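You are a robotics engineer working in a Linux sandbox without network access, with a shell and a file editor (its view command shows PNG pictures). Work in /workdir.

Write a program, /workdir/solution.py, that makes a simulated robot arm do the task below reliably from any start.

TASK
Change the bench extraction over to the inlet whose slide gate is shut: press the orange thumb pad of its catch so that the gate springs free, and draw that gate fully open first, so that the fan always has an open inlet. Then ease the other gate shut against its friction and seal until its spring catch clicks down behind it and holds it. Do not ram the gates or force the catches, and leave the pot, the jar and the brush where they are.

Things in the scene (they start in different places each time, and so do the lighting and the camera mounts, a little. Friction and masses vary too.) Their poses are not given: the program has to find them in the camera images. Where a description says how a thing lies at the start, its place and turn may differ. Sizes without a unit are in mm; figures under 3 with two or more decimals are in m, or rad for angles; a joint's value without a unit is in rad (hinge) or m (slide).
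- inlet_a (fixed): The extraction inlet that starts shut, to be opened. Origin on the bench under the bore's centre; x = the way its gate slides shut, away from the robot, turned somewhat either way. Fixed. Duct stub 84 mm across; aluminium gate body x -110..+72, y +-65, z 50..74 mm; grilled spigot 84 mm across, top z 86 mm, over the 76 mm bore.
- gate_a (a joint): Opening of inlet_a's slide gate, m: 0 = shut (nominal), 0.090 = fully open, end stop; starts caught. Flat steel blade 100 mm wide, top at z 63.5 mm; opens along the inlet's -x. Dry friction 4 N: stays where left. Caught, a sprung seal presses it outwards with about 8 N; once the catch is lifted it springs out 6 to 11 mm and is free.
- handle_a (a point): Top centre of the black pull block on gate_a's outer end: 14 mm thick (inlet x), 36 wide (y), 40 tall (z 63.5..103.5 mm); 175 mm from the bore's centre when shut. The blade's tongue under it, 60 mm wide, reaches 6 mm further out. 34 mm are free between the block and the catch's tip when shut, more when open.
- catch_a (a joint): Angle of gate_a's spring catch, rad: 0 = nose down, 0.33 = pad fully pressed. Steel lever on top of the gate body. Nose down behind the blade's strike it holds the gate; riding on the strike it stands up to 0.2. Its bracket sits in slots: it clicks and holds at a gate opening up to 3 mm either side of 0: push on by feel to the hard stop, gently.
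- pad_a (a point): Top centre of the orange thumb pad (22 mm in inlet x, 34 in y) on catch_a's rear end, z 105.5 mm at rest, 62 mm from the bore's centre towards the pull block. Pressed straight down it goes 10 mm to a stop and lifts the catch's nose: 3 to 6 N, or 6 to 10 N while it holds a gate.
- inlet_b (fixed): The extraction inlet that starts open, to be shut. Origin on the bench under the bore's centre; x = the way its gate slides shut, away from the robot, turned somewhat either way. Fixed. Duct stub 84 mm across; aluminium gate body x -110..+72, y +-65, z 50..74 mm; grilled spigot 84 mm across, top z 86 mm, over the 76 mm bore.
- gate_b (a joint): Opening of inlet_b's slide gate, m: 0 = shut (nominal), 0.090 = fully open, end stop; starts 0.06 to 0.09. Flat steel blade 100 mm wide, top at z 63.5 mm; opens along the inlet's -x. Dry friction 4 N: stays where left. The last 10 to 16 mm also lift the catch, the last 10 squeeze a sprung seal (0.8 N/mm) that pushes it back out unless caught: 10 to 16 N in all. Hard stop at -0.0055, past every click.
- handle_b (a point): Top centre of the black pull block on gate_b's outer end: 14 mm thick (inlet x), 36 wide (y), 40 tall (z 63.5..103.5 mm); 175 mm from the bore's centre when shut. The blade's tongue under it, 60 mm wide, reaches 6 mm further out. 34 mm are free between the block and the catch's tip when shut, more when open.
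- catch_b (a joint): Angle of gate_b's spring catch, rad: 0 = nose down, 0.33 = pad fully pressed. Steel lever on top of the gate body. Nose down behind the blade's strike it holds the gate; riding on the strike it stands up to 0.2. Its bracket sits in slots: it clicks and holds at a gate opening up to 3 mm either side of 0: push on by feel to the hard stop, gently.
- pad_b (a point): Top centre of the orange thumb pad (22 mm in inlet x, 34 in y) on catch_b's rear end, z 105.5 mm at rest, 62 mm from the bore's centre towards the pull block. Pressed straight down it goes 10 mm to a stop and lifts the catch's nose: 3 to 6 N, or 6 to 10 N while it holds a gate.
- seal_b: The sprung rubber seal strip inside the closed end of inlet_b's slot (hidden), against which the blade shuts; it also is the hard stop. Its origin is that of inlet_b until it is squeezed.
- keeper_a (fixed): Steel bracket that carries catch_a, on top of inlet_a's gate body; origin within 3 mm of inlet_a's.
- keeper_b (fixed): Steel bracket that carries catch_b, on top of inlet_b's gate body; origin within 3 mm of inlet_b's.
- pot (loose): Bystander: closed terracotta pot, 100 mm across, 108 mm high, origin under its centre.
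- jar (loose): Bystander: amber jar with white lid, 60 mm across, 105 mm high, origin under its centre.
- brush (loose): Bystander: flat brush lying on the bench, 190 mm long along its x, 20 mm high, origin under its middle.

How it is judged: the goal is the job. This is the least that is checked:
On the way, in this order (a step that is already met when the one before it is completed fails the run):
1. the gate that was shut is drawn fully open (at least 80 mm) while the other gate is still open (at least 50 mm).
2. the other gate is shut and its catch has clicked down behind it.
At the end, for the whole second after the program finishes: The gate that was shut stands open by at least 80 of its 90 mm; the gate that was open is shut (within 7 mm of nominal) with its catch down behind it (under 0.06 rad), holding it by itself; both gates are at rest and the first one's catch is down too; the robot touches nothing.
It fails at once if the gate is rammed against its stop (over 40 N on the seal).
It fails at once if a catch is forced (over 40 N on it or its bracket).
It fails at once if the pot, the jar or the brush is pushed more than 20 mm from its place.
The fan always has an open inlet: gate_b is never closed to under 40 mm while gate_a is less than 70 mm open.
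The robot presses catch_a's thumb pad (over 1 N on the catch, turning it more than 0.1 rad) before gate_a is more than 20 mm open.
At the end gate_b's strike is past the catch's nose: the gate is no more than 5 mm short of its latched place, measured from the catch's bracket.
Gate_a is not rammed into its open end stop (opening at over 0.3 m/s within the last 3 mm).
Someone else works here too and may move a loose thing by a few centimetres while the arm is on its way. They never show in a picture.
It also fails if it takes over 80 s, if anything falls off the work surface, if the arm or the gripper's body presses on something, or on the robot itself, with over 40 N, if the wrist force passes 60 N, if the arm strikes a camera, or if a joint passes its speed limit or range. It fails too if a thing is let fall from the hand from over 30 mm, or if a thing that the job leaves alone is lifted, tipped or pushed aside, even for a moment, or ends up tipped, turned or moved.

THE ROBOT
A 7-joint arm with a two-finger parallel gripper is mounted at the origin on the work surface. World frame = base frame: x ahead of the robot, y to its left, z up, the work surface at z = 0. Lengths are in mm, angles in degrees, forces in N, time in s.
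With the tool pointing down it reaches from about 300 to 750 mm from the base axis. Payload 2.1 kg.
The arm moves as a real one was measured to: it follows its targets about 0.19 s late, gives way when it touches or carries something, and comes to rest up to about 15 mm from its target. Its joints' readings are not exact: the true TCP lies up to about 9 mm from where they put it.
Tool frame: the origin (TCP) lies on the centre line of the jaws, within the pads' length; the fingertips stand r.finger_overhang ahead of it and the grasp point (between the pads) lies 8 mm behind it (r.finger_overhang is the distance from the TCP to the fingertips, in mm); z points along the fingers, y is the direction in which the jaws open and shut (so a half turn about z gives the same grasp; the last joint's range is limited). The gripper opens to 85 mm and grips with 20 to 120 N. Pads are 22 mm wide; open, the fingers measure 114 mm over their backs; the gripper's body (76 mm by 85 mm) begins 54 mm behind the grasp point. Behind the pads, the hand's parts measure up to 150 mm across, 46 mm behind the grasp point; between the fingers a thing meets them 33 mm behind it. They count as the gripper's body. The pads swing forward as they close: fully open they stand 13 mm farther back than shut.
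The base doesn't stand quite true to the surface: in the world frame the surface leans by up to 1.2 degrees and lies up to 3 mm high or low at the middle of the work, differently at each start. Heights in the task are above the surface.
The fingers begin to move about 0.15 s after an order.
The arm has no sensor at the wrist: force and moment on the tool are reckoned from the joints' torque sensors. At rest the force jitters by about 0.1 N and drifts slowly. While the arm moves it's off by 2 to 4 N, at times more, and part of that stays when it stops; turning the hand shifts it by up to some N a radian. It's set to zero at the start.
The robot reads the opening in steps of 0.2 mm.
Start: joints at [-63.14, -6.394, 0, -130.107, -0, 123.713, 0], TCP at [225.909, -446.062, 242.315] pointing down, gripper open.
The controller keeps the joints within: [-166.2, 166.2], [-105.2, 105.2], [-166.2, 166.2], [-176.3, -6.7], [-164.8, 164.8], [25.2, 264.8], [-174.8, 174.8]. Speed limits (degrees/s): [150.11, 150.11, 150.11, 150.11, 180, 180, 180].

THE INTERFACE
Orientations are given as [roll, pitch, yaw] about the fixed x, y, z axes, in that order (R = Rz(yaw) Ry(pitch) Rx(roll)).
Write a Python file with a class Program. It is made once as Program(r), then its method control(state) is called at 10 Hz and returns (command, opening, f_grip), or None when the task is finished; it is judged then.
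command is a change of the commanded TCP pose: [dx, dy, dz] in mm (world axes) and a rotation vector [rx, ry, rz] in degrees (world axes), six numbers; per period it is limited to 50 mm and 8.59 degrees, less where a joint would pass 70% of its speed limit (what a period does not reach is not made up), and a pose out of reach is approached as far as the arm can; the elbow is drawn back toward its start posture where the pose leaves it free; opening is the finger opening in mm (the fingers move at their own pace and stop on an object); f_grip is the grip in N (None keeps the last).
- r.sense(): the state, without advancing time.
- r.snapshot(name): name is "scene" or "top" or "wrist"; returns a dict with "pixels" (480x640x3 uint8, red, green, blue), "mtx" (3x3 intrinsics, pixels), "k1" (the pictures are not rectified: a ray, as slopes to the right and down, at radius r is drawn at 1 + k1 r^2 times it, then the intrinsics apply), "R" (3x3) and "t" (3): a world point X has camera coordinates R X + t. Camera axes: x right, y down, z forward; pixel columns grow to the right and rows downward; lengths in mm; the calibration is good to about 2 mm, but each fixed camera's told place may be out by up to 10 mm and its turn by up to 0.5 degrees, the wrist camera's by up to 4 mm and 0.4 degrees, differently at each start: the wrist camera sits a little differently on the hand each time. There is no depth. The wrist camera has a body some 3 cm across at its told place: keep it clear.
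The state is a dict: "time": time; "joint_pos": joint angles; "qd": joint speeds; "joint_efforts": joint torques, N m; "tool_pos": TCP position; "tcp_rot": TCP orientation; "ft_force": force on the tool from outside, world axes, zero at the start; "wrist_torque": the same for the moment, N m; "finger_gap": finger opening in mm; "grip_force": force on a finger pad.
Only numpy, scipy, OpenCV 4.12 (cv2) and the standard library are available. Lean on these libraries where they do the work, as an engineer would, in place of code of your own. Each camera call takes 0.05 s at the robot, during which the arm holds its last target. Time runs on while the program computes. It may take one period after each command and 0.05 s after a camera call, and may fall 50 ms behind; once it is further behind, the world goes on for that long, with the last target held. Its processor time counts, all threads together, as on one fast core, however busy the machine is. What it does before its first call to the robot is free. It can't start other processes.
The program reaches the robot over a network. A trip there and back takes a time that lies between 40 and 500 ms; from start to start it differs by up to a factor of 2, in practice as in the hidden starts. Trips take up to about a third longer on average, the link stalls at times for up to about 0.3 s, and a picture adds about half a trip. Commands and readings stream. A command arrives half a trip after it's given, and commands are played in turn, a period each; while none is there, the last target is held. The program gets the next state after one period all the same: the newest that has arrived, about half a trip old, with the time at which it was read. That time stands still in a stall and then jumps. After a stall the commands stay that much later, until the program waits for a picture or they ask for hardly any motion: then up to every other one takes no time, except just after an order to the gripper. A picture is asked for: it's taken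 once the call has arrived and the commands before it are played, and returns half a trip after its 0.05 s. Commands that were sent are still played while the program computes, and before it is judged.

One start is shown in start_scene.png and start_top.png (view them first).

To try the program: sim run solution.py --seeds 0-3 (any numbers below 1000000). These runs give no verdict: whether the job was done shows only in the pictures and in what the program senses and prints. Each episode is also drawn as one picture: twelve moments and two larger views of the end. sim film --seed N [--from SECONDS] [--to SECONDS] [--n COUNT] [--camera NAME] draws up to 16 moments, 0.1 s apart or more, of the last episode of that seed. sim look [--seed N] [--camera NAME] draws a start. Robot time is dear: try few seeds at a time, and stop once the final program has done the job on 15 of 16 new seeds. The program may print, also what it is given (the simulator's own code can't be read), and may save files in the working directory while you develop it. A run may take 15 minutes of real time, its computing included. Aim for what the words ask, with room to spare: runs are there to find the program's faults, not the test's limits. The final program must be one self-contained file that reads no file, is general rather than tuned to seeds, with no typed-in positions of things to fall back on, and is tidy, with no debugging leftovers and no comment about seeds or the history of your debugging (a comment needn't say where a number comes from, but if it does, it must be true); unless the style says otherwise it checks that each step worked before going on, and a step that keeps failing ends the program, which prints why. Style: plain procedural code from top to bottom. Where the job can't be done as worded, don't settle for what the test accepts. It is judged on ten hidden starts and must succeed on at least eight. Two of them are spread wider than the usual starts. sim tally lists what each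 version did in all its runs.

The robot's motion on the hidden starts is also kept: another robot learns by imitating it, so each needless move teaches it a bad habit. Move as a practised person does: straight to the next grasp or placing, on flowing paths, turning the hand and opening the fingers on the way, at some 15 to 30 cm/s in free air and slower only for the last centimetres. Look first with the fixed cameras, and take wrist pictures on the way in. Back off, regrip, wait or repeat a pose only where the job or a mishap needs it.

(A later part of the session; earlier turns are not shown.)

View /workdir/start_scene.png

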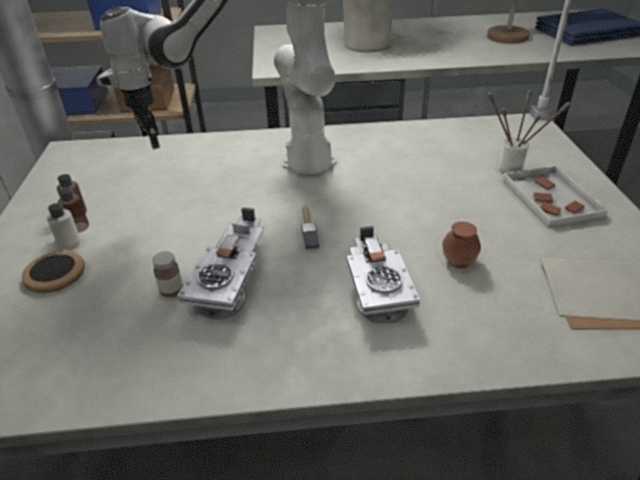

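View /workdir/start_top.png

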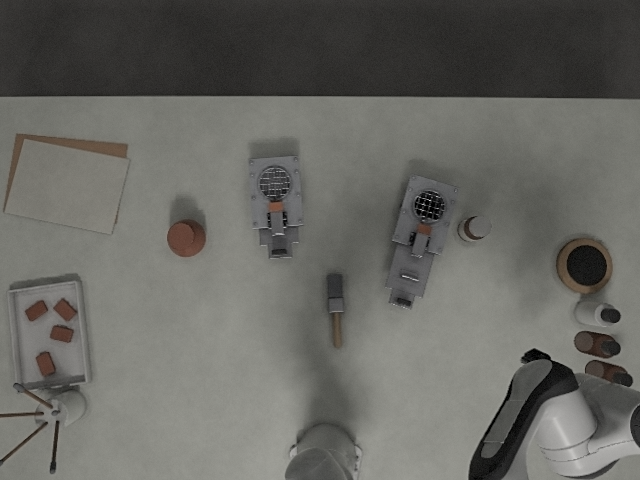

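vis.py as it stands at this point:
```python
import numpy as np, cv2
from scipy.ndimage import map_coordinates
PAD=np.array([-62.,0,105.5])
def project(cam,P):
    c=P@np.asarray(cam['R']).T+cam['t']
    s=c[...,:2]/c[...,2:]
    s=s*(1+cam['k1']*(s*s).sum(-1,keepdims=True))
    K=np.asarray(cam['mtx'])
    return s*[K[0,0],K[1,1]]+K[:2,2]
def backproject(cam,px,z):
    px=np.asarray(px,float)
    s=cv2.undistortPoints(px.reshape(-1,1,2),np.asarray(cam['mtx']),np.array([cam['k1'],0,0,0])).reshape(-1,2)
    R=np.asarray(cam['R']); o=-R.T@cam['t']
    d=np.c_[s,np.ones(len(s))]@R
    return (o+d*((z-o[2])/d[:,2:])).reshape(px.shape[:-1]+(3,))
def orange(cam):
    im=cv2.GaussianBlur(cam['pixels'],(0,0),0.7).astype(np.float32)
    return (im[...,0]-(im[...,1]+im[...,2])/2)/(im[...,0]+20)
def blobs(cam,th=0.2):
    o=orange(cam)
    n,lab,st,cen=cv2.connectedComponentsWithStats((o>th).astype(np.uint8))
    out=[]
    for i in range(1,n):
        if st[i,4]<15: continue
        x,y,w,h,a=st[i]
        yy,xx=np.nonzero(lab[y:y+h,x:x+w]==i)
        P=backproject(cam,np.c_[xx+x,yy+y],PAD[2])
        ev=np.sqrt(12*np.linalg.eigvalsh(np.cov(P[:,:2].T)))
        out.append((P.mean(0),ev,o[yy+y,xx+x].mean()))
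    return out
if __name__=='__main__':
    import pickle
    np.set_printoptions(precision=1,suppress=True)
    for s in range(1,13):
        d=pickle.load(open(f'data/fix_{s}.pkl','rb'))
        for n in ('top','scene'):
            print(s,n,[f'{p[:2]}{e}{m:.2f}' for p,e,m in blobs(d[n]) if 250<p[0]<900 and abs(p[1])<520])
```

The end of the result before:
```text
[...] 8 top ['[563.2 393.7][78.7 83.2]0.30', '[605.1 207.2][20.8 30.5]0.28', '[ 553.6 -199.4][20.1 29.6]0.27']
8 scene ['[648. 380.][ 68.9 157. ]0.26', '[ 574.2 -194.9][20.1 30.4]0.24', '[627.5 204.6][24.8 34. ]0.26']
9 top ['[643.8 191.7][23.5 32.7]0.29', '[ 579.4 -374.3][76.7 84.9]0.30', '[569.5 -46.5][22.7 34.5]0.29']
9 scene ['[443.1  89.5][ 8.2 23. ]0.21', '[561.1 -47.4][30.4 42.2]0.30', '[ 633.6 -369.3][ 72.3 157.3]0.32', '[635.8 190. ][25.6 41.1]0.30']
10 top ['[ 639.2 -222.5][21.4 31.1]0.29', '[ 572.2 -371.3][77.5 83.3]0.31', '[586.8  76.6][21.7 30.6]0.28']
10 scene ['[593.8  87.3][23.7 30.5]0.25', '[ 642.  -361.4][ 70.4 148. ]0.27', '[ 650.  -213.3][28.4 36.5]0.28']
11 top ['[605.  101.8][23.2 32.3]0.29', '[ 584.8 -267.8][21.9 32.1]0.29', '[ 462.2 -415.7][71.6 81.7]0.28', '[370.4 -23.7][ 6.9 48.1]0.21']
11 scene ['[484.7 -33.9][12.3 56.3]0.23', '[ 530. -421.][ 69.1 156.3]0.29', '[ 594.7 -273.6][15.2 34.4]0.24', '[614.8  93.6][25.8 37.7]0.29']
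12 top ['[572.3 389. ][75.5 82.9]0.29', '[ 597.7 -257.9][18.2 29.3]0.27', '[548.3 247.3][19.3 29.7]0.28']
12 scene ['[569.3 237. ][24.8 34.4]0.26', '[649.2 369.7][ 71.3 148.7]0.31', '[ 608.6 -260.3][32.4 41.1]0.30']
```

```bash
cd /workdir; cat >> vis.py <<'E'
E
cat > vis2.py <<'E'
from vis import *
def rect(x0,x1,w,z): return [((x0,-w,z),(x1,-w,z)),((x0,w,z),(x1,w,z)),((x0,-w,z),(x0,w,z)),((x1,-w,z),(x1,w,z))]
BODY=rect(-110,72,65,74)
GATE=rect(-182,-168,18,103.5)+[((-188,-30,63.5),(-188,30,63.5)),((-188,-30,63.5),(-152,-30,63.5)),((-188,30,63.5),(-152,30,63.5)),((-150,-50,63.5),(-150,-30,63.5)),((-150,50,63.5),(-150,30,63.5)),((-150,50,63.5),(-115,50,63.5)),((-150,-50,63.5),(-115,-50,63.5))]
def sample(segs,step):
    P=[];T=[]
    for a,b in np.array(segs,float):
        L=np.linalg.norm(b-a); n=max(2,int(L/step))
        P.append(a+(b-a)*((np.arange(n)+.5)/n)[:,None]); T.append(np.tile((b-a)/L,(n,1)))
    return np.vstack(P),np.vstack(T)
def Rz(a):
    c,s=np.cos(a),np.sin(a); return np.array([[c,-s,0],[s,c,0],[0,0,1]])
def grads(cam,sig):
    g=np.log(cv2.GaussianBlur(cam['pixels'].astype(np.float32).mean(2),(0,0),sig)+10)
    return cv2.Sobel(g,-1,1,0)/8,cv2.Sobel(g,-1,0,1)/8
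def score(cam,G,P,T):
    u=project(cam,P); t=project(cam,P+T)-u; t/=np.linalg.norm(t,axis=-1,keepdims=True)
    gx,gy=[map_coordinates(g,[u[...,1],u[...,0]],order=1) for g in G]
    e=np.abs(gx*t[...,1]-gy*t[...,0])-np.abs(gx*t[...,0]+gy*t[...,1])
    return np.tanh(e/0.03).mean(-1)
def coarse(cam):
    G=grads(cam,1.0); res=[]
    P,T=sample(BODY,10); Pg,Tg=sample(GATE,5)
    for p,ev,m in blobs(cam):
        if not(14<ev[0]<30 and 22<ev[1]<42): continue
        best=(-9,)
        sh=np.array([[dx,dy,0] for dx in(-4,-2,0,2,4) for dy in (-2,0,2)])
        for yaw in np.radians(np.arange(-70,70,1.5)):
            R=Rz(yaw); O=p+(sh-PAD)@R.T
            s=score(cam,G,O[:,None]+P@R.T,T@R.T); i=s.argmax()
            if s[i]>best[0]: best=(s[i],yaw,O[i])
        s,yaw,O=best; R=Rz(yaw); ops=np.arange(-6,96,1.)
        sg=score(cam,G,(O-ops[:,None]*R[:,0])[:,None]+Pg@R.T,Tg@R.T)
        k=sg.argmax()
        res.append(dict(s=s,yaw=yaw,O=O,op=ops[k],sg=sg[k],second=sg[abs(ops-ops[k])>12].max()))
    return res
if __name__=='__main__':
    import pickle,time
    np.set_printoptions(precision=1,suppress=True)
    for s in range(1,13):
        d=pickle.load(open(f'data/fix_{s}.pkl','rb')); t=time.time()
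        for r in coarse(d['top']): print(s,'%.2f yaw %.1f'%(r['s'],np.degrees(r['yaw'])),r['O'],r['op'],'%.2f %.2f'%(r['sg'],r['second']))
        print(time.time()-t)
E
python3 vis2.py
```

```text
1 0.65 yaw 17.0 [637.1 -77.    0. ] -1.0 0.78 0.25
1 0.74 yaw -7.0 [627.6 280.5   0. ] 68.0 0.45 0.33
0.060003042221069336
2 0.71 yaw -34.0 [709.5  71.9   0. ] 4.0 0.79 0.29
2 0.66 yaw -4.0 [ 713.5 -153.     0. ] 82.0 0.74 0.41
0.05454874038696289
3 0.87 yaw 15.5 [671.  254.3   0. ] 93.0 0.79 0.50
3 0.63 yaw 3.5 [ 600.1 -100.9    0. ] 6.0 0.63 0.13
3 0.21 yaw 3.5 [ 358.3 -673.9    0. ] -3.0 0.07 0.04
0.07351303100585938
4 0.65 yaw -7.0 [714.8 110.5   0. ] -2.0 0.68 0.35
4 0.69 yaw -28.0 [ 665.5 -290.5    0. ] 67.0 0.82 0.57
0.05643177032470703
5 0.76 yaw -11.5 [680.9 267.    0. ] 85.0 0.68 0.50
5 0.68 yaw -4.0 [ 605.5 -135.     0. ] 0.0 0.66 0.20
0.05190563201904297
6 0.48 yaw -4.0 [735.8 -55.7   0. ] 80.0 0.73 0.45
6 0.64 yaw 0.5 [645.6 230.2   0. ] 2.0 0.79 0.21
0.05162525177001953
7 0.69 yaw -10.0 [679.3 196.8   0. ] 82.0 0.78 0.54
7 0.65 yaw -32.5 [ 623.3 -209.2    0. ] 7.0 0.63 0.14
7 0.29 yaw 9.5 [ 355.7 -655.8    0. ] -6.0 0.07 0.04
0.07728385925292969
8 0.70 yaw -8.5 [666.7 200.    0. ] 4.0 0.58 0.27
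8 0.65 yaw 8.0 [ 615.2 -192.7    0. ] 71.0 0.51 0.43
8 0.15 yaw 27.5 [ 327.5 -641.3    0. ] 95.0 0.13 0.08
0.0730583667755127
9 0.63 yaw 26.0 [699.6 218.9   0. ] 82.0 0.69 0.38
9 0.56 yaw 26.0 [625.2 -19.3   0. ] 2.0 0.55 0.15
0.05648660659790039
10 0.70 yaw 9.5 [ 698.3 -212.6    0. ] 87.0 0.69 0.50
10 0.69 yaw -26.5 [640.5  49.9   0. ] -2.0 0.89 0.28
0.05378580093383789
11 0.44 yaw -8.5 [666.3  92.6   0. ] 0.0 0.63 0.19
11 0.41 yaw -35.5 [ 635.7 -306.6    0. ] 87.0 0.77 0.45
0.05153346061706543
12 0.88 yaw -2.5 [ 659.6 -262.6    0. ] 1.0 0.77 0.23
12 0.85 yaw -8.5 [613.8 239.6   0. ] 75.0 0.56 0.37
12 0.21 yaw 17.0 [ 274.  -666.7    0. ] 70.0 0.05 0.04
0.07494354248046875
```

```bash
cd /workdir; (sed '/^if __name__/,$d' vis.py; sed '1d;/^if __name__/,$d' vis2.py) > lib.py; cat lib.py - > ex1.py <<'E'
import pickle
from scipy.spatial.transform import Rotation as Ro
class Program:
    def __init__(s,r): s.r=r; s.g=s.job(); s.log=[]; s.pics=[]; s.op=85
    def control(s,st):
        s.st=st
        c=next(s.g,None)
        if c is None:
            pickle.dump((s.log,s.pics,s.inl),open('/workdir/data/ex1_%d.pkl'%s.inl[0]['O'][0],'wb')); return None
        s.log.append((st,s.p.copy(),s.yaw)); return c,s.op,40
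    def go(s,p,yaw,v=250):
        p0=s.p.copy(); y0=s.yaw; n=int(np.linalg.norm(p-p0)/v*15)+4
        for i in range(1,n+1):
            u=i/n; u=u*u*(3-2*u); q=p0+(p-p0)*u; y=y0+(yaw-y0)*u
            c=np.r_[q-s.p,0,0,y-s.yaw]; s.p=q; s.yaw=y; yield c
    def wait(s,n):
        for i in range(n): yield np.zeros(6)
    def pic(s,n='wrist'):
        c=s.r.snapshot(n); s.pics.append((n,c,s.r.sense(),len(s.log))); return c
    def job(s):
        s.p=np.array([225.909,-446.062,242.315]); s.yaw=-63.14
        s.inl=sorted(sorted(coarse(s.pic('top')),key=lambda r:-r['s'])[:2],key=lambda r:r['op'])
        A,B=s.inl; W=lambda I,x,y,z: I['O']+Rz(I['yaw'])@[x,y,z]
        ya,yb=np.degrees(A['yaw']),np.degrees(B['yaw'])
        yield from s.go(W(A,-110,0,220),ya); s.pic(); yield from s.wait(10); s.pic()
        s.op=0
        yield from s.go(W(A,-90,0,160),ya); yield from s.wait(10); s.pic()
        yield from s.go(W(A,-62,0,140),ya); yield from s.wait(10); s.pic()
        yield from s.go(W(A,-150,0,140),ya); yield from s.wait(10); s.pic()
        yield from s.go(W(A,-150,60,170),ya); yield from s.wait(5); s.pic()
        yield from s.go(W(B,-200,0,220),yb); s.pic(); yield from s.wait(10); s.pic()
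        yield from s.go(W(B,-200-B['op'],0,150),yb); yield from s.wait(10); s.pic()
        yield from s.go(W(B,-100,0,150),yb); yield from s.wait(10); s.pic()
E
sim run ex1.py --seeds 1; ls data; python3 - <<'E'
import pickle,glob,cv2,numpy as np
np.set_printoptions(precision=1,suppress=True,linewidth=200)
log,pics,inl=pickle.load(open(glob.glob('data/ex1*')[0],'rb'))
for i,(st,p,y) in enumerate(log): print(i,'%.2f'%st['time'],p,st['tool_pos']-p,st['tcp_rot'],'%.1f'%y,st['ft_force'],st['finger_gap'])
ims=[c['pixels'][...,::-1] for n,c,_,_ in pics[1:]]
ims+=[ims[0]*0]*(12-len(ims))
cv2.imwrite('m.png',np.vstack([np.hstack(ims[i:i+3]) for i in (0,3,6,9)]))
E
```

View /workdir/m.png

```text
seed 1: ran (22.78 s, 0.06 s of it while the program computed)
  peaks (forces smoothed over 0.04 s; joint_speed as a share of its limit): {'wrist_N': 0.83, 'joint_speed': 0.21}
seed 1 drawn, picture: /workdir/pics/film_15_1.png
1 run
ex1_637.pkl
fix_1.pkl
fix_10.pkl
fix_11.pkl
fix_12.pkl
fix_2.pkl
fix_3.pkl
fix_4.pkl
fix_5.pkl
fix_6.pkl
fix_7.pkl
fix_8.pkl
fix_9.pkl
0 0.00 [ 226.8 -445.   242.2] [-1.1 -0.8 -1.2] [-180.     0.1  -63.1] -62.9 [0. 0. 0.] 85.491
1 0.31 [ 229.6 -442.   242. ] [-3.8 -3.8 -1. ] [180.    0.1 -63.1] -62.2 [-0.   0.1 -0. ] 85.491
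2 0.43 [ 234.  -437.2  241.7] [-8.2 -8.6 -0.7] [180.    0.1 -63.1] -61.0 [-0.1  0.1 -0.1] 85.491
3 0.53 [ 239.9 -430.7  241.3] [-14.1 -15.1  -0.2] [-180.     0.1  -63.1] -59.5 [-0.   0.1 -0.1] 85.077
4 0.61 [ 247.2 -422.6  240.8] [-21.3 -23.1   0.3] [180.    0.1 -63.1] -57.6 [ 0.  -0.2 -0.1] 85.077
5 0.72 [ 255.9 -413.1  240.1] [-28.2 -31.2   0.4] [180.    0.2 -62.8] -55.3 [-1.  -0.4 -0.7] 85.077
6 0.83 [ 265.7 -402.3  239.4] [-33.7 -38.5  -0.2] [179.9   0.4 -61.9] -52.7 [-0.   0.5  0.2] 85.077
7 0.93 [ 276.5 -390.3  238.6] [-38.7 -45.6  -1. ] [179.9   0.6 -60.6] -49.9 [-0.7  1.1  0.1] 85.077
8 1.03 [ 288.3 -377.4  237.8] [-41.8 -51.   -2.1] [179.9   0.8 -58.6] -46.8 [ 0.1 -0.7  1. ] 85.077
9 1.12 [ 300.9 -363.5  236.8] [-46.1 -56.6  -2.4] [179.8   1.  -56.6] -43.5 [ 1.3  0.5 -0.4] 85.077
10 1.23 [ 314.1 -348.9  235.9] [-48.7 -59.9  -2.3] [179.7   1.2 -53.9] -40.0 [-0.1  0.8 -0.2] 85.077
11 1.31 [ 328.  -333.7  234.9] [-54.6 -66.2  -1.5] [179.6   1.3 -51.8] -36.4 [0.  1.3 0.7] 85.077
12 1.43 [ 342.2 -318.   233.8] [-54.7 -65.7  -0.9] [179.5   1.4 -48. ] -32.7 [ 0.1  1.2 -0.4] 85.077
13 1.52 [ 356.7 -302.   232.8] [-57.9 -68.7  -0.2] [179.5   1.4 -45.1] -28.9 [ 1.1  0.9 -0.1] 85.077
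14 1.63 [ 371.5 -285.8  231.7] [-58.3 -68.9   0.2] [179.6   1.4 -41.4] -25.0 [0.4 0.9 0.3] 85.077
15 1.73 [ 386.3 -269.5  230.6] [-60.1 -70.4   0.4] [179.6   1.4 -38.1] -21.1 [0.5 1.8 0.3] 85.077
16 1.83 [ 401.  -253.2  229.5] [-62.  -72.    0.6] [179.6   1.4 -34.6] -17.3 [-0.   0.7  0. ] 85.077
17 1.93 [ 415.6 -237.2  228.5] [-62.8 -72.6   0.7] [179.7   1.4 -30.9] -13.5 [ 1.6  1.6 -0.4] 85.077
18 2.03 [ 429.8 -221.5  227.4] [-63.  -71.8   1.2] [179.7   1.3 -27.1] -9.7 [ 1.6  2.2 -0.4] 85.077
19 2.12 [ 443.6 -206.3  226.4] [-64.  -71.3   2.2] [179.6   1.2 -23.6] -6.1 [ 0.7  1.4 -0.1] 85.077
20 2.23 [ 456.9 -191.7  225.5] [-63.  -67.1   3.1] [179.5   1.1 -19.4] -2.6 [2.1 1.8 0. ] 85.077
21 2.33 [ 469.5 -177.9  224.6] [-64.2 -65.1   3.4] [179.4   0.9 -15.9] 0.7 [ 0.8  2.3 -0.2] 85.077
22 2.42 [ 481.3 -164.9  223.7] [-63.9 -61.2   3.1] [179.4   0.9 -12.2] 3.7 [0.7 2.6 0.4] 85.077
23 2.52 [ 492.1 -152.9  222.9] [-62.2 -57.3   2.8] [179.4   0.8  -8.6] 6.6 [0.9 2.9 0. ] 85.077
24 2.63 [ 501.9 -142.1  222.2] [-58.1 -51.8   2.6] [179.5   0.7  -4.8] 9.2 [0.6 3.5 0.3] 85.077
25 2.73 [ 510.6 -132.6  221.6] [-55.1 -48.1   2.3] [179.7   0.6  -1.8] 11.4 [ 0.5  3.  -0.8] 85.077
26 2.82 [ 517.9 -124.5  221. ] [-51.3 -43.7   2. ] [179.9   0.5   1. ] 13.3 [ 1.3  3.2 -0.3] 85.077
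27 2.92 [ 523.8 -118.   220.6] [-44.7 -36.3   1.4] [-179.8    0.4    4.1] 14.9 [ 0.9  3.3 -0.6] 85.077
28 3.03 [ 528.2 -113.2  220.3] [-37.7 -28.6   0.8] [-179.5    0.3    6.9] 16.0 [ 2.2  4.1 -0.1] 85.077
29 3.12 [ 530.9 -110.2  220.1] [-31.9 -22.5   0.2] [-179.4    0.2    9.1] 16.8 [ 1.7  4.2 -0.4] 85.077
30 3.23 [ 531.9 -109.2  220. ] [-24.6 -15.1  -0.6] [-179.4    0.1   11.2] 17.0 [1.5 4.4 0. ] 85.077
31 3.32 [ 531.9 -109.2  220. ] [-18.1  -8.6  -1.3] [-179.4    0.    12.8] 17.0 [0.4 4.1 0.6] 85.077
32 3.71 [ 531.9 -109.2  220. ] [-4.4  4.7 -3.2] [-179.4   -0.1   15.9] 17.0 [ 1.2  4.5 -1.1] 85.077
33 3.82 [ 531.9 -109.2  220. ] [-4.1  4.2 -3.2] [-179.4   -0.2   16. ] 17.0 [ 0.8  5.3 -1.5] 85.077
34 3.91 [ 531.9 -109.2  220. ] [-4.1  3.5 -3.1] [-179.4   -0.2   16. ] 17.0 [ 0.6  5.  -0.6] 85.077
35 4.02 [ 531.9 -109.2  220. ] [-4.2  2.9 -3. ] [-179.4   -0.2   16. ] 17.0 [ 0.6  5.1 -0.5] 85.077
36 4.11 [ 531.9 -109.2  220. ] [-4.2  2.8 -3. ] [-179.4   -0.2   16. ] 17.0 [ 0.7  5.4 -0.8] 85.077
37 4.21 [ 531.9 -109.2  220. ] [-4.2  2.9 -3. ] [-179.4   -0.2   16. ] 17.0 [ 0.6  5.2 -0.9] 85.077
38 4.32 [ 531.9 -109.2  220. ] [-4.1  3.  -3.1] [-179.4   -0.1   16. ] 17.0 [ 0.5  5.3 -0.7] 85.077
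39 4.42 [ 531.9 -109.2  220. ] [-4.1  3.  -3.1] [-179.4   -0.1   16. ] 17.0 [ 0.2  5.3 -0.9] 85.077
40 4.52 [ 531.9 -109.2  220. ] [-4.1  3.  -3.1] [-179.5   -0.1   16. ] 17.0 [ 0.3  5.1 -1. ] 85.077
41 4.62 [ 532.9 -108.8  216.7] [-5.2  2.6  0.2] [-179.5   -0.1   16.1] 17.0 [ 0.1  5.1 -0.9] 85.077
42 4.98 [ 535.7 -108.   208.1] [-7.9  1.7  8.7] [-179.5   -0.1   16.1] 17.0 [ 0.2  4.9 -0.7] 85.077
43 5.08 [ 539.4 -106.9  196.4] [-11.6   0.6  20.5] [-179.5   -0.1   16.1] 17.0 [ 0.2  5.  -0.6] 85.077
44 5.17 [ 543.5 -105.6  183.6] [-15.7  -0.6  33.2] [-179.5   -0.1   16.1] 17.0 [ 0.2  5.2 -0.2] 85.077
45 5.26 [ 547.2 -104.5  171.9] [-19.6  -1.6  44.1] [-179.4   -0.    16.1] 17.0 [0.4 5.3 0.3] 76.17599999999999
46 5.38 [ 549.9 -103.6  163.3] [-21.4  -1.4  47.7] [-179.3    0.1   16.2] 17.0 [0.7 4.3 1.3] 58.580999999999996
47 5.47 [ 551.  -103.3  160. ] [-19.8  -0.9  43.5] [-179.2    0.1   16.4] 17.0 [0.8 4.1 0.8] 44.711999999999996
48 5.58 [ 551.  -103.3  160. ] [-15.9   0.4  30.5] [-179.1    0.1   16.8] 17.0 [0.3 3.7 1.1] 27.738
49 5.68 [ 551.  -103.3  160. ] [-12.7   1.6  16.8] [-179.     0.1   17. ] 17.0 [1.1 4.8 0.8] 11.799
50 5.78 [ 551.  -103.3  160. ] [-10.3   2.7   4.7] [-178.8    0.3   17.2] 17.0 [ 1.2  3.4 -0.2] 0.207
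51 5.88 [ 551.  -103.3  160. ] [-8.6  3.4 -3.1] [-178.7    0.4   17.3] 17.0 [ 0.5  4.8 -0.5] 0.0
52 5.98 [ 551.  -103.3  160. ] [-7.5  3.4 -5.7] [-178.7    0.4   17.3] 17.0 [-0.5  4.6  0. ] 0.0
53 6.08 [ 551.  -103.3  160. ] [-6.4  3.  -5. ] [-178.8    0.4   17.3] 17.0 [0.9 4.6 0.7] 0.0
54 6.17 [ 551.  -103.3  160. ] [-5.4  2.7 -4.2] [-178.8    0.3   17.3] 17.0 [-0.1  4.4 -0. ] 0.0
55 6.27 [ 551.  -103.3  160. ] [-4.8  2.5 -3.6] [-178.9    0.2   17.3] 17.0 [-0.6  4.9 -0.1] 0.0
56 6.38 [ 551.  -103.3  160. ] [-4.7  2.3 -3.6] [-179.     0.2   17.3] 17.0 [-0.8  4.9 -0.4] 0.0
57 6.48 [ 551.  -103.3  160. ] [-4.7  2.2 -3.6] [-179.     0.3   17.3] 17.0 [-0.4  4.9 -0.4] 0.0
58 6.58 [ 553.  -102.7  158.5] [-6.8  1.5 -2.2] [-179.     0.3   17.3] 17.0 [-0.1  5.1 -0.4] 0.0
59 6.95 [ 557.9 -101.2  154.8] [-11.8  -0.3   1.4] [-179.1    0.4   17.3] 17.0 [ 0.4  5.4 -0.1] 0.0
60 7.05 [564.4 -99.2 150. ] [-18.2  -2.2   6.2] [-179.1    0.4   17.3] 17.0 [ 0.6  5.3 -0.2] 0.0
61 7.15 [570.8 -97.3 145.2] [-24.6  -4.2  11. ] [-179.2    0.4   17.3] 17.0 [ 0.5  5.2 -0.1] 0.0
62 7.27 [575.8 -95.7 141.5] [-29.   -5.2  14.8] [-179.2    0.3   17.3] 17.0 [-0.   4.4  0.1] 0.0
63 7.37 [577.8 -95.1 140. ] [-28.4  -4.4  15.3] [-179.2    0.3   17.4] 17.0 [0.2 3.6 1.3] 0.0
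64 7.43 [577.8 -95.1 140. ] [-25.5  -3.   13.6] [-179.2    0.2   17.4] 17.0 [-0.4  4.2  0.1] 0.0
65 7.57 [577.8 -95.1 140. ] [-18.2   0.5   7.9] [-179.1    0.2   17.4] 17.0 [0.6 4.4 0.8] 0.0
66 7.66 [577.8 -95.1 140. ] [-13.3   2.6   3.3] [-179.     0.2   17.4] 17.0 [ 1.5  3.7 -0.1] 0.0
67 7.76 [577.8 -95.1 140. ] [-9.6  3.7 -0.8] [-178.9    0.3   17.4] 17.0 [1.9 4.3 1.4] 0.0
68 7.85 [577.8 -95.1 140. ] [-7.8  3.7 -2.8] [-178.8    0.3   17.4] 17.0 [1.1 4.6 0.6] 0.0
69 7.97 [577.8 -95.1 140. ] [-6.8  3.  -3.2] [-178.9    0.3   17.3] 17.0 [1.7 3.4 0.6] 0.0
70 8.05 [577.8 -95.1 140. ] [-6.3  2.5 -2.7] [-178.9    0.3   17.3] 17.0 [1.1 3.9 0.9] 0.0
71 8.17 [577.8 -95.1 140. ] [-5.9  2.1 -2.4] [-179.     0.3   17.3] 17.0 [1.5 4.4 1. ] 0.0
72 8.27 [577.8 -95.1 140. ] [-5.9  2.  -2.3] [-179.     0.3   17.3] 17.0 [1.2 4.5 0.9] 0.0
73 8.37 [577.8 -95.1 140. ] [-5.9  2.  -2.4] [-179.1    0.3   17.3] 17.0 [1.1 4.3 1.1] 0.0
74 8.45 [574.9 -96.  140. ] [-3.   2.9 -2.4] [-179.1    0.3   17.3] 17.0 [1.2 4.5 0.7] 0.0
75 8.80 [567.1 -98.4 140. ] [ 4.7  5.  -2.5] [-179.2    0.4   17.3] 17.0 [0.9 4.6 0.9] 0.0
76 8.93 [ 555.9 -101.8  140. ] [15.9  8.4 -2.5] [-179.2    0.4   17.3] 17.0 [0.8 4.6 1.1] 0.0
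77 9.03 [ 542.7 -105.9  140. ] [29.1 12.3 -2.5] [-179.2    0.4   17.3] 17.0 [0.9 4.6 0.9] 0.0
78 9.12 [ 528.7 -110.1  140. ] [43.  15.9 -2.5] [-179.2    0.4   17.3] 17.0 [1.  4.1 1. ] 0.0
79 9.23 [ 515.4 -114.2  140. ] [54.3 17.6 -3.7] [-179.2    0.6   17. ] 17.0 [2.3 5.1 0.7] 0.0
80 9.33 [ 504.2 -117.6  140. ] [59.9 17.7 -6.4] [-179.2    0.8   16.7] 17.0 [2.2 5.2 0.4] 0.0
81 9.42 [ 496.5 -120.   140. ] [59.9 16.8 -8.5] [-179.3    1.    16.5] 17.0 [ 2.3  4.4 -0.7] 0.0
82 9.53 [ 493.6 -120.9  140. ] [48.8 12.7 -9.8] [-179.4    1.2   16.5] 17.0 [ 1.4  5.2 -0.2] 0.0
83 9.61 [ 493.6 -120.9  140. ] [38.8  9.4 -9.6] [-179.4    1.3   16.5] 17.0 [1.7 4.6 0.6] 0.0
84 9.72 [ 493.6 -120.9  140. ] [23.9  4.6 -8.3] [-179.5    1.4   16.5] 17.0 [1.4 4.5 0.4] 0.0
85 9.83 [ 493.6 -120.9  140. ] [12.6  1.4 -6.8] [-179.6    1.3   16.4] 17.0 [ 1.1  3.8 -0.2] 0.0
86 9.93 [ 493.6 -120.9  140. ] [ 5.9  0.2 -5.6] [-179.7    1.3   16.4] 17.0 [ 0.7  4.1 -0.5] 0.0
87 10.02 [ 493.6 -120.9  140. ] [ 3.2  0.4 -5. ] [-179.7    1.2   16.5] 17.0 [ 1.3  4.2 -0.6] 0.0
88 10.12 [ 493.6 -120.9  140. ] [ 2.1  0.7 -4.7] [-179.7    1.2   16.5] 17.0 [1.9 4.1 0.2] 0.0
89 10.23 [ 493.6 -120.9  140. ] [ 1.9  0.7 -5. ] [-179.7    1.2   16.5] 17.0 [ 2.5  3.6 -0.2] 0.0
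90 10.32 [ 493.6 -120.9  140. ] [ 1.8  0.7 -5.1] [-179.7    1.2   16.5] 17.0 [ 2.4  3.7 -0. ] 0.0
91 10.43 [ 493.6 -120.9  140. ] [ 1.8  0.7 -5.1] [-179.7    1.2   16.5] 17.0 [2.5 3.9 0.1] 0.0
92 10.53 [ 493.6 -120.9  140. ] [ 1.8  0.7 -5.1] [-179.7    1.2   16.5] 17.0 [2.5 4.  0. ] 0.0
93 10.61 [ 492.9 -118.4  141.3] [ 2.6 -1.7 -6.3] [-179.7    1.2   16.5] 17.0 [ 2.6  4.  -0.1] 0.0
94 10.99 [ 490.9 -111.9  144.7] [ 4.6 -8.2 -9.7] [-179.7    1.2   16.5] 17.0 [ 2.8  4.  -0.1] 0.0
95 11.08 [ 488.1 -102.7  149.5] [  7.4 -17.4 -14.5] [-179.7    1.2   16.5] 17.0 [ 2.7  4.  -0. ] 0.0
96 11.20 [484.8 -92.2 155. ] [ 10.6 -27.9 -20.1] [-179.7    1.2   16.5] 17.0 [ 2.8  3.9 -0.1] 0.0
97 11.29 [481.6 -81.6 160.5] [ 13.5 -38.2 -25.3] [-179.8    1.2   16.5] 17.0 [ 2.7  3.  -0.6] 0.0
98 11.40 [478.8 -72.4 165.3] [ 15.7 -45.2 -28.7] [-179.8    1.1   16.7] 17.0 [ 2.2  3.1 -0. ] 0.0
99 11.49 [476.8 -65.9 168.7] [ 17.1 -46.8 -29.5] [-179.9    0.9   17.2] 17.0 [ 2.2  2.7 -0.5] 0.0
100 11.59 [476.1 -63.5 170. ] [ 17.2 -40.3 -26.4] [179.9   0.6  17.5] 17.0 [ 1.3  3.7 -0.3] 0.0
101 11.69 [476.1 -63.5 170. ] [ 16.2 -29.3 -21. ] [179.7   0.2  17.6] 17.0 [ 1.2  3.5 -0.9] 0.0
102 11.79 [476.1 -63.5 170. ] [ 14.  -18.3 -15.4] [179.5   0.   17.8] 17.0 [ 0.7  3.9 -0. ] 0.0
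103 11.89 [476.1 -63.5 170. ] [ 11.4  -9.7 -10.4] [179.5  -0.1  17.8] 17.0 [ 2.   4.7 -0.4] 0.0
104 12.00 [476.1 -63.5 170. ] [ 9.1 -4.9 -6.7] [179.4  -0.2  17.9] 17.0 [ 1.6  4.1 -0.3] 0.0
105 12.08 [476.1 -63.5 170. ] [ 7.9 -4.1 -5.4] [179.3  -0.3  17.8] 17.0 [1.5 3.6 0.3] 0.0
106 12.19 [475.9 -61.9 170.2] [ 7.2 -5.6 -5.7] [179.3  -0.2  17.8] 16.9 [ 1.8  3.7 -0.1] 0.0
107 12.55 [475.3 -57.3 170.8] [  7.  -10.1  -7. ] [179.4  -0.2  17.8] 16.6 [1.4 3.7 0.9] 0.0
108 12.63 [474.3 -49.9 171.8] [  7.9 -17.5  -8. ] [179.4  -0.2  17.8] 16.1 [1.3 3.8 1. ] 0.0
109 12.76 [473.1 -40.  173.2] [  9.2 -27.3  -9.3] [179.4  -0.2  17.8] 15.5 [1.  3.9 1. ] 0.0
110 12.87 [471.5 -27.9 174.8] [ 10.8 -38.8 -11. ] [179.4  -0.2  17.6] 14.7 [1.4 4.  0.7] 0.0
111 12.97 [469.7 -13.7 176.8] [ 12.6 -50.1 -13.1] [179.4  -0.2  17.3] 13.8 [1.6 3.5 0.2] 0.0
112 13.07 [467.7   2.2 178.9] [ 14.5 -60.  -15.1] [179.5  -0.2  16.8] 12.7 [1.3 3.5 0.1] 0.0
113 13.16 [465.5  19.7 181.3] [ 16.3 -68.7 -16.7] [179.5  -0.1  16.3] 11.6 [ 0.3  2.7 -0.2] 0.0
114 13.25 [463.1  38.4 183.8] [ 17.9 -76.1 -17.9] [179.5  -0.1  15.6] 10.4 [2.8 4.7 0.5] 0.0
115 13.36 [460.6  58.1 186.5] [ 18.9 -79.9 -18.4] [179.6  -0.2  14.8] 9.1 [1.8 2.8 0.2] 0.0
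116 13.46 [457.9  78.5 189.3] [ 19.8 -83.9 -18.7] [179.6  -0.2  13.8] 7.7 [1.7 4.1 0.5] 0.0
117 13.55 [455.3  99.5 192.1] [ 20.5 -88.5 -19.2] [179.6  -0.2  12.8] 6.4 [ 2.1  4.3 -0.7] 0.0
118 13.67 [452.6 120.7 195. ] [ 20.4 -87.5 -18.8] [179.7  -0.3  11.5] 5.0 [2.4 4.  0.2] 0.0
119 13.75 [449.9 141.9 197.9] [ 20.9 -92.  -19.3] [179.7  -0.3  10.5] 3.6 [ 2.2  3.8 -0.4] 0.0
120 13.85 [447.2 162.9 200.7] [ 20.3 -92.4 -19.5] [179.7  -0.4   9.2] 2.3 [ 1.4  4.4 -0.3] 0.0
121 13.96 [444.6 183.3 203.5] [ 18.5 -90.7 -19.9] [179.7  -0.5   7.8] 0.9 [1.4 3.9 0.9] 0.0
122 14.07 [442.1 203.  206.2] [ 16.3 -88.7 -20.4] [179.7  -0.5   6.4] -0.4 [ 0.7  3.  -0.5] 0.0
123 14.16 [439.7 221.7 208.7] [ 15.1 -88.7 -20.5] [179.7  -0.6   5.1] -1.6 [1.5 3.7 0.2] 0.0
124 14.27 [437.5 239.2 211.1] [ 13.3 -84.  -18.9] [179.7  -0.7   3.7] -2.7 [ 1.2  3.3 -0.6] 0.0
125 14.35 [435.4 255.1 213.2] [ 12.2 -83.3 -17.3] [179.7  -0.9   2.5] -3.8 [1.7 3.2 0.1] 0.0
126 14.46 [433.6 269.3 215.2] [  9.9 -76.4 -14.1] [179.7  -1.1   1.1] -4.7 [ 1.1  3.2 -0.7] 0.0
127 14.56 [432.1 281.4 216.8] [  8.  -69.7 -11.7] [179.9  -1.2  -0.2] -5.5 [1.7 3.8 0.2] 0.0
128 14.66 [430.8 291.3 218.2] [  6.2 -61.7 -10. ] [-179.9   -1.2   -1.4] -6.1 [ 1.1  2.8 -0.5] 0.0
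129 14.76 [429.9 298.7 219.2] [  4.5 -52.4  -8.9] [-179.7   -1.1   -2.6] -6.6 [ 1.   3.2 -0.4] 0.0
130 14.87 [429.3 303.3 219.8] [  2.7 -40.7  -7.7] [-179.4   -0.9   -3.7] -6.9 [ 1.2  3.4 -0.5] 0.0
131 14.96 [429.1 304.9 220. ] [  1.2 -30.2  -6.7] [-179.2   -0.7   -4.5] -7.0 [1.5 2.3 0.2] 0.0
132 15.07 [429.1 304.9 220. ] [ -0.4 -18.1  -5.5] [-179.    -0.5   -5.4] -7.0 [ 1.8  2.5 -0.1] 0.0
133 15.41 [429.1 304.9 220. ] [-2.6  0.5 -4.1] [-178.9   -0.3   -6.5] -7.0 [ 1.8  2.9 -0.1] 0.0
134 15.53 [429.1 304.9 220. ] [-2.1  0.5 -4.2] [-178.9   -0.2   -6.6] -7.0 [ 1.8  2.5 -0.3] 0.0
135 15.62 [429.1 304.9 220. ] [-1.6 -0.2 -4.2] [-179.    -0.2   -6.7] -7.0 [ 1.1  2.3 -0.7] 0.0
136 15.72 [429.1 304.9 220. ] [-1.2 -0.7 -4.2] [-179.    -0.2   -6.7] -7.0 [ 0.9  2.7 -0.5] 0.0
137 15.81 [429.1 304.9 220. ] [-1.2 -0.8 -4.2] [-178.9   -0.2   -6.7] -7.0 [ 0.9  3.  -0.6] 0.0
138 15.93 [429.1 304.9 220. ] [-1.3 -0.6 -4.2] [-178.9   -0.2   -6.7] -7.0 [ 0.4  3.2 -0.7] 0.0
139 16.02 [429.1 304.9 220. ] [-1.4 -0.5 -4.1] [-178.9   -0.2   -6.7] -7.0 [ 0.2  2.8 -0.3] 0.0
140 16.11 [429.1 304.9 220. ] [-1.4 -0.4 -4.1] [-178.9   -0.2   -6.7] -7.0 [ 0.3  2.5 -0.2] 0.0
141 16.23 [429.1 304.9 220. ] [-1.5 -0.4 -4.1] [-178.9   -0.2   -6.7] -7.0 [ 0.2  2.6 -0.2] 0.0
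142 16.31 [426.8 305.2 217.6] [ 0.9 -0.7 -1.7] [-178.9   -0.2   -6.7] -7.0 [ 0.2  2.7 -0.3] 0.0
143 16.67 [420.5 305.9 211.2] [ 7.  -1.4  4.8] [-178.9   -0.2   -6.7] -7.0 [ 0.   2.7 -0.1] 0.0
144 16.79 [411.6 307.  201.9] [15.9 -2.5 14.1] [-178.9   -0.2   -6.7] -7.0 [ 0.1  2.5 -0.1] 0.0
145 16.89 [400.9 308.3 190.8] [26.4 -3.6 24.9] [-178.9   -0.2   -6.7] -7.0 [0.4 2.4 0. ] 0.0
146 16.99 [389.7 309.7 179.2] [36.6 -4.2 35.5] [-179.    -0.    -6.7] -7.0 [0.9 2.2 0.8] 0.0
147 17.09 [379.1 311.  168.1] [42.8 -4.7 42.7] [-179.3    0.3   -6.7] -7.0 [2.3 2.9 0.4] 0.0
148 17.19 [370.1 312.1 158.8] [43.1 -5.2 44.4] [-179.8    0.9   -6.7] -7.0 [ 2.8  4.2 -0.2] 0.0
149 17.29 [363.9 312.9 152.4] [39.3 -4.1 40.2] [179.9   1.1  -6.7] -7.0 [2.2 2.3 0.5] 0.0
150 17.38 [361.6 313.2 150. ] [31.4 -2.7 31.3] [179.8   1.2  -6.6] -7.0 [ 2.1  2.9 -0.3] 0.0
151 17.48 [361.6 313.2 150. ] [20.2 -1.3 19.1] [179.7   1.3  -6.6] -7.0 [ 2.3  3.3 -0.3] 0.0
152 17.58 [361.6 313.2 150. ] [10.2 -0.4  8.7] [179.6   1.3  -6.6] -7.0 [ 2.4  3.6 -0.1] 0.0
153 17.68 [361.6 313.2 150. ] [2.6 0.1 1.1] [179.5   1.3  -6.6] -7.0 [ 1.5  3.2 -1.3] 0.0
154 17.79 [361.6 313.2 150. ] [-1.7  0.3 -3.1] [179.5   1.3  -6.6] -7.0 [1.7 4.6 0.6] 0.0
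155 17.89 [361.6 313.2 150. ] [-2.3  0.1 -4.1] [179.5   1.3  -6.6] -7.0 [2.1 4.4 0.9] 0.0
156 17.98 [361.6 313.2 150. ] [-1.7 -0.3 -4. ] [179.5   1.3  -6.7] -7.0 [1.  4.  0.5] 0.0
157 18.08 [361.6 313.2 150. ] [-1.1 -0.8 -4. ] [179.6   1.3  -6.8] -7.0 [1.2 3.9 0.4] 0.0
158 18.19 [361.6 313.2 150. ] [-0.9 -1.  -3.9] [179.6   1.3  -6.8] -7.0 [1.5 3.3 0.7] 0.0
159 18.28 [361.6 313.2 150. ] [-0.9 -0.9 -3.9] [179.6   1.3  -6.8] -7.0 [1.6 3.3 0.8] 0.0
160 18.39 [361.6 313.2 150. ] [-1.  -0.8 -3.9] [179.6   1.3  -6.8] -7.0 [1.4 3.2 0.9] 0.0
161 18.49 [364.  312.9 150. ] [-3.5 -0.5 -3.9] [179.6   1.3  -6.8] -7.0 [1.2 3.2 0.7] 0.0
162 18.87 [370.8 312.  150. ] [-10.4   0.4  -3.9] [179.6   1.3  -6.8] -7.0 [1.4 3.  0.7] 0.0
163 18.96 [381.3 310.8 150. ] [-20.8   1.8  -3.9] [179.6   1.3  -6.8] -7.0 [1.4 2.7 0.7] 0.0
164 19.07 [394.6 309.1 150. ] [-34.    3.2  -3.9] [179.6   1.3  -6.8] -7.0 [1.1 2.6 0.5] 0.0
165 19.16 [410.2 307.2 150. ] [-48.3   4.3  -3.8] [179.6   1.2  -6.9] -7.0 [0.6 3.  0.4] 0.0
166 19.27 [427.2 305.1 150. ] [-62.2   4.1  -3.2] [179.7   1.1  -7.3] -7.0 [ 1.1  3.3 -0.7] 0.0
167 19.36 [444.9 302.9 150. ] [-74.2   4.4  -1.6] [179.8   0.8  -7.6] -7.0 [ 1.9  3.5 -0.7] 0.0
168 19.47 [462.7 300.8 150. ] [-80.7   5.1   0.5] [-179.9    0.5   -7.8] -7.0 [ 0.5  2.4 -0.1] 0.0
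169 19.56 [479.7 298.7 150. ] [-85.1   6.4   1.6] [-179.6    0.2   -7.9] -7.0 [0.8 3.  0.5] 0.0
170 19.66 [495.3 296.8 150. ] [-84.4   7.5   1.9] [-179.3   -0.1   -7.9] -7.0 [0.2 3.6 0.4] 0.0
171 19.77 [508.6 295.1 150. ] [-78.2   7.8   1.3] [-179.    -0.4   -7.9] -7.0 [ 1.3  2.8 -0.7] 0.0
172 19.87 [519.1 293.8 150. ] [-70.3   7.    0.3] [-178.9   -0.5   -7.9] -7.0 [ 1.4  2.6 -0.6] 0.0
173 19.97 [525.9 293.  150. ] [-59.4   5.4  -0.5] [-178.9   -0.6   -7.9] -7.0 [ 1.1  3.  -0.2] 0.0
174 20.07 [528.3 292.7 150. ] [-45.3   3.5  -1. ] [-179.    -0.6   -7.9] -7.0 [ 0.5  2.9 -0.8] 0.0
175 20.13 [528.3 292.7 150. ] [-35.3   2.2  -1.3] [-179.    -0.6   -7.9] -7.0 [ 1.3  4.1 -0.1] 0.0
176 20.27 [528.3 292.7 150. ] [-18.7   0.5  -2. ] [-179.1   -0.6   -7.9] -7.0 [ 1.8  2.5 -0.8] 0.0
177 20.36 [528.3 292.7 150. ] [-10.5  -0.1  -2.6] [-179.2   -0.6   -7.9] -7.0 [ 0.7  3.7 -0.5] 0.0
178 20.46 [528.3 292.7 150. ] [-5.1  0.  -3.4] [-179.2   -0.6   -7.9] -7.0 [ 2.   2.4 -0.5] 0.0
179 20.56 [528.3 292.7 150. ] [-3.   0.7 -4. ] [-179.3   -0.5   -7.9] -7.0 [1.8 2.5 0.6] 0.0
180 20.67 [528.3 292.7 150. ] [-2.5  1.  -4.1] [-179.3   -0.5   -7.8] -7.0 [1.7 1.7 0.8] 0.0
181 20.76 [528.3 292.7 150. ] [-2.4  1.  -3.9] [-179.3   -0.5   -7.8] -7.0 [1.  1.5 1.2] 0.0
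182 20.87 [528.3 292.7 150. ] [-2.3  1.1 -3.8] [-179.3   -0.5   -7.8] -7.0 [1.2 1.3 0.8] 0.0
183 20.97 [528.3 292.7 150. ] [-2.3  1.1 -3.7] [-179.3   -0.5   -7.8] -7.0 [1.3 1.5 0.8] 0.0
184 21.07 [528.3 292.7 150. ] [-2.3  1.1 -3.7] [-179.3   -0.5   -7.8] -7.0 [1.2 1.5 0.8] 0.0
```

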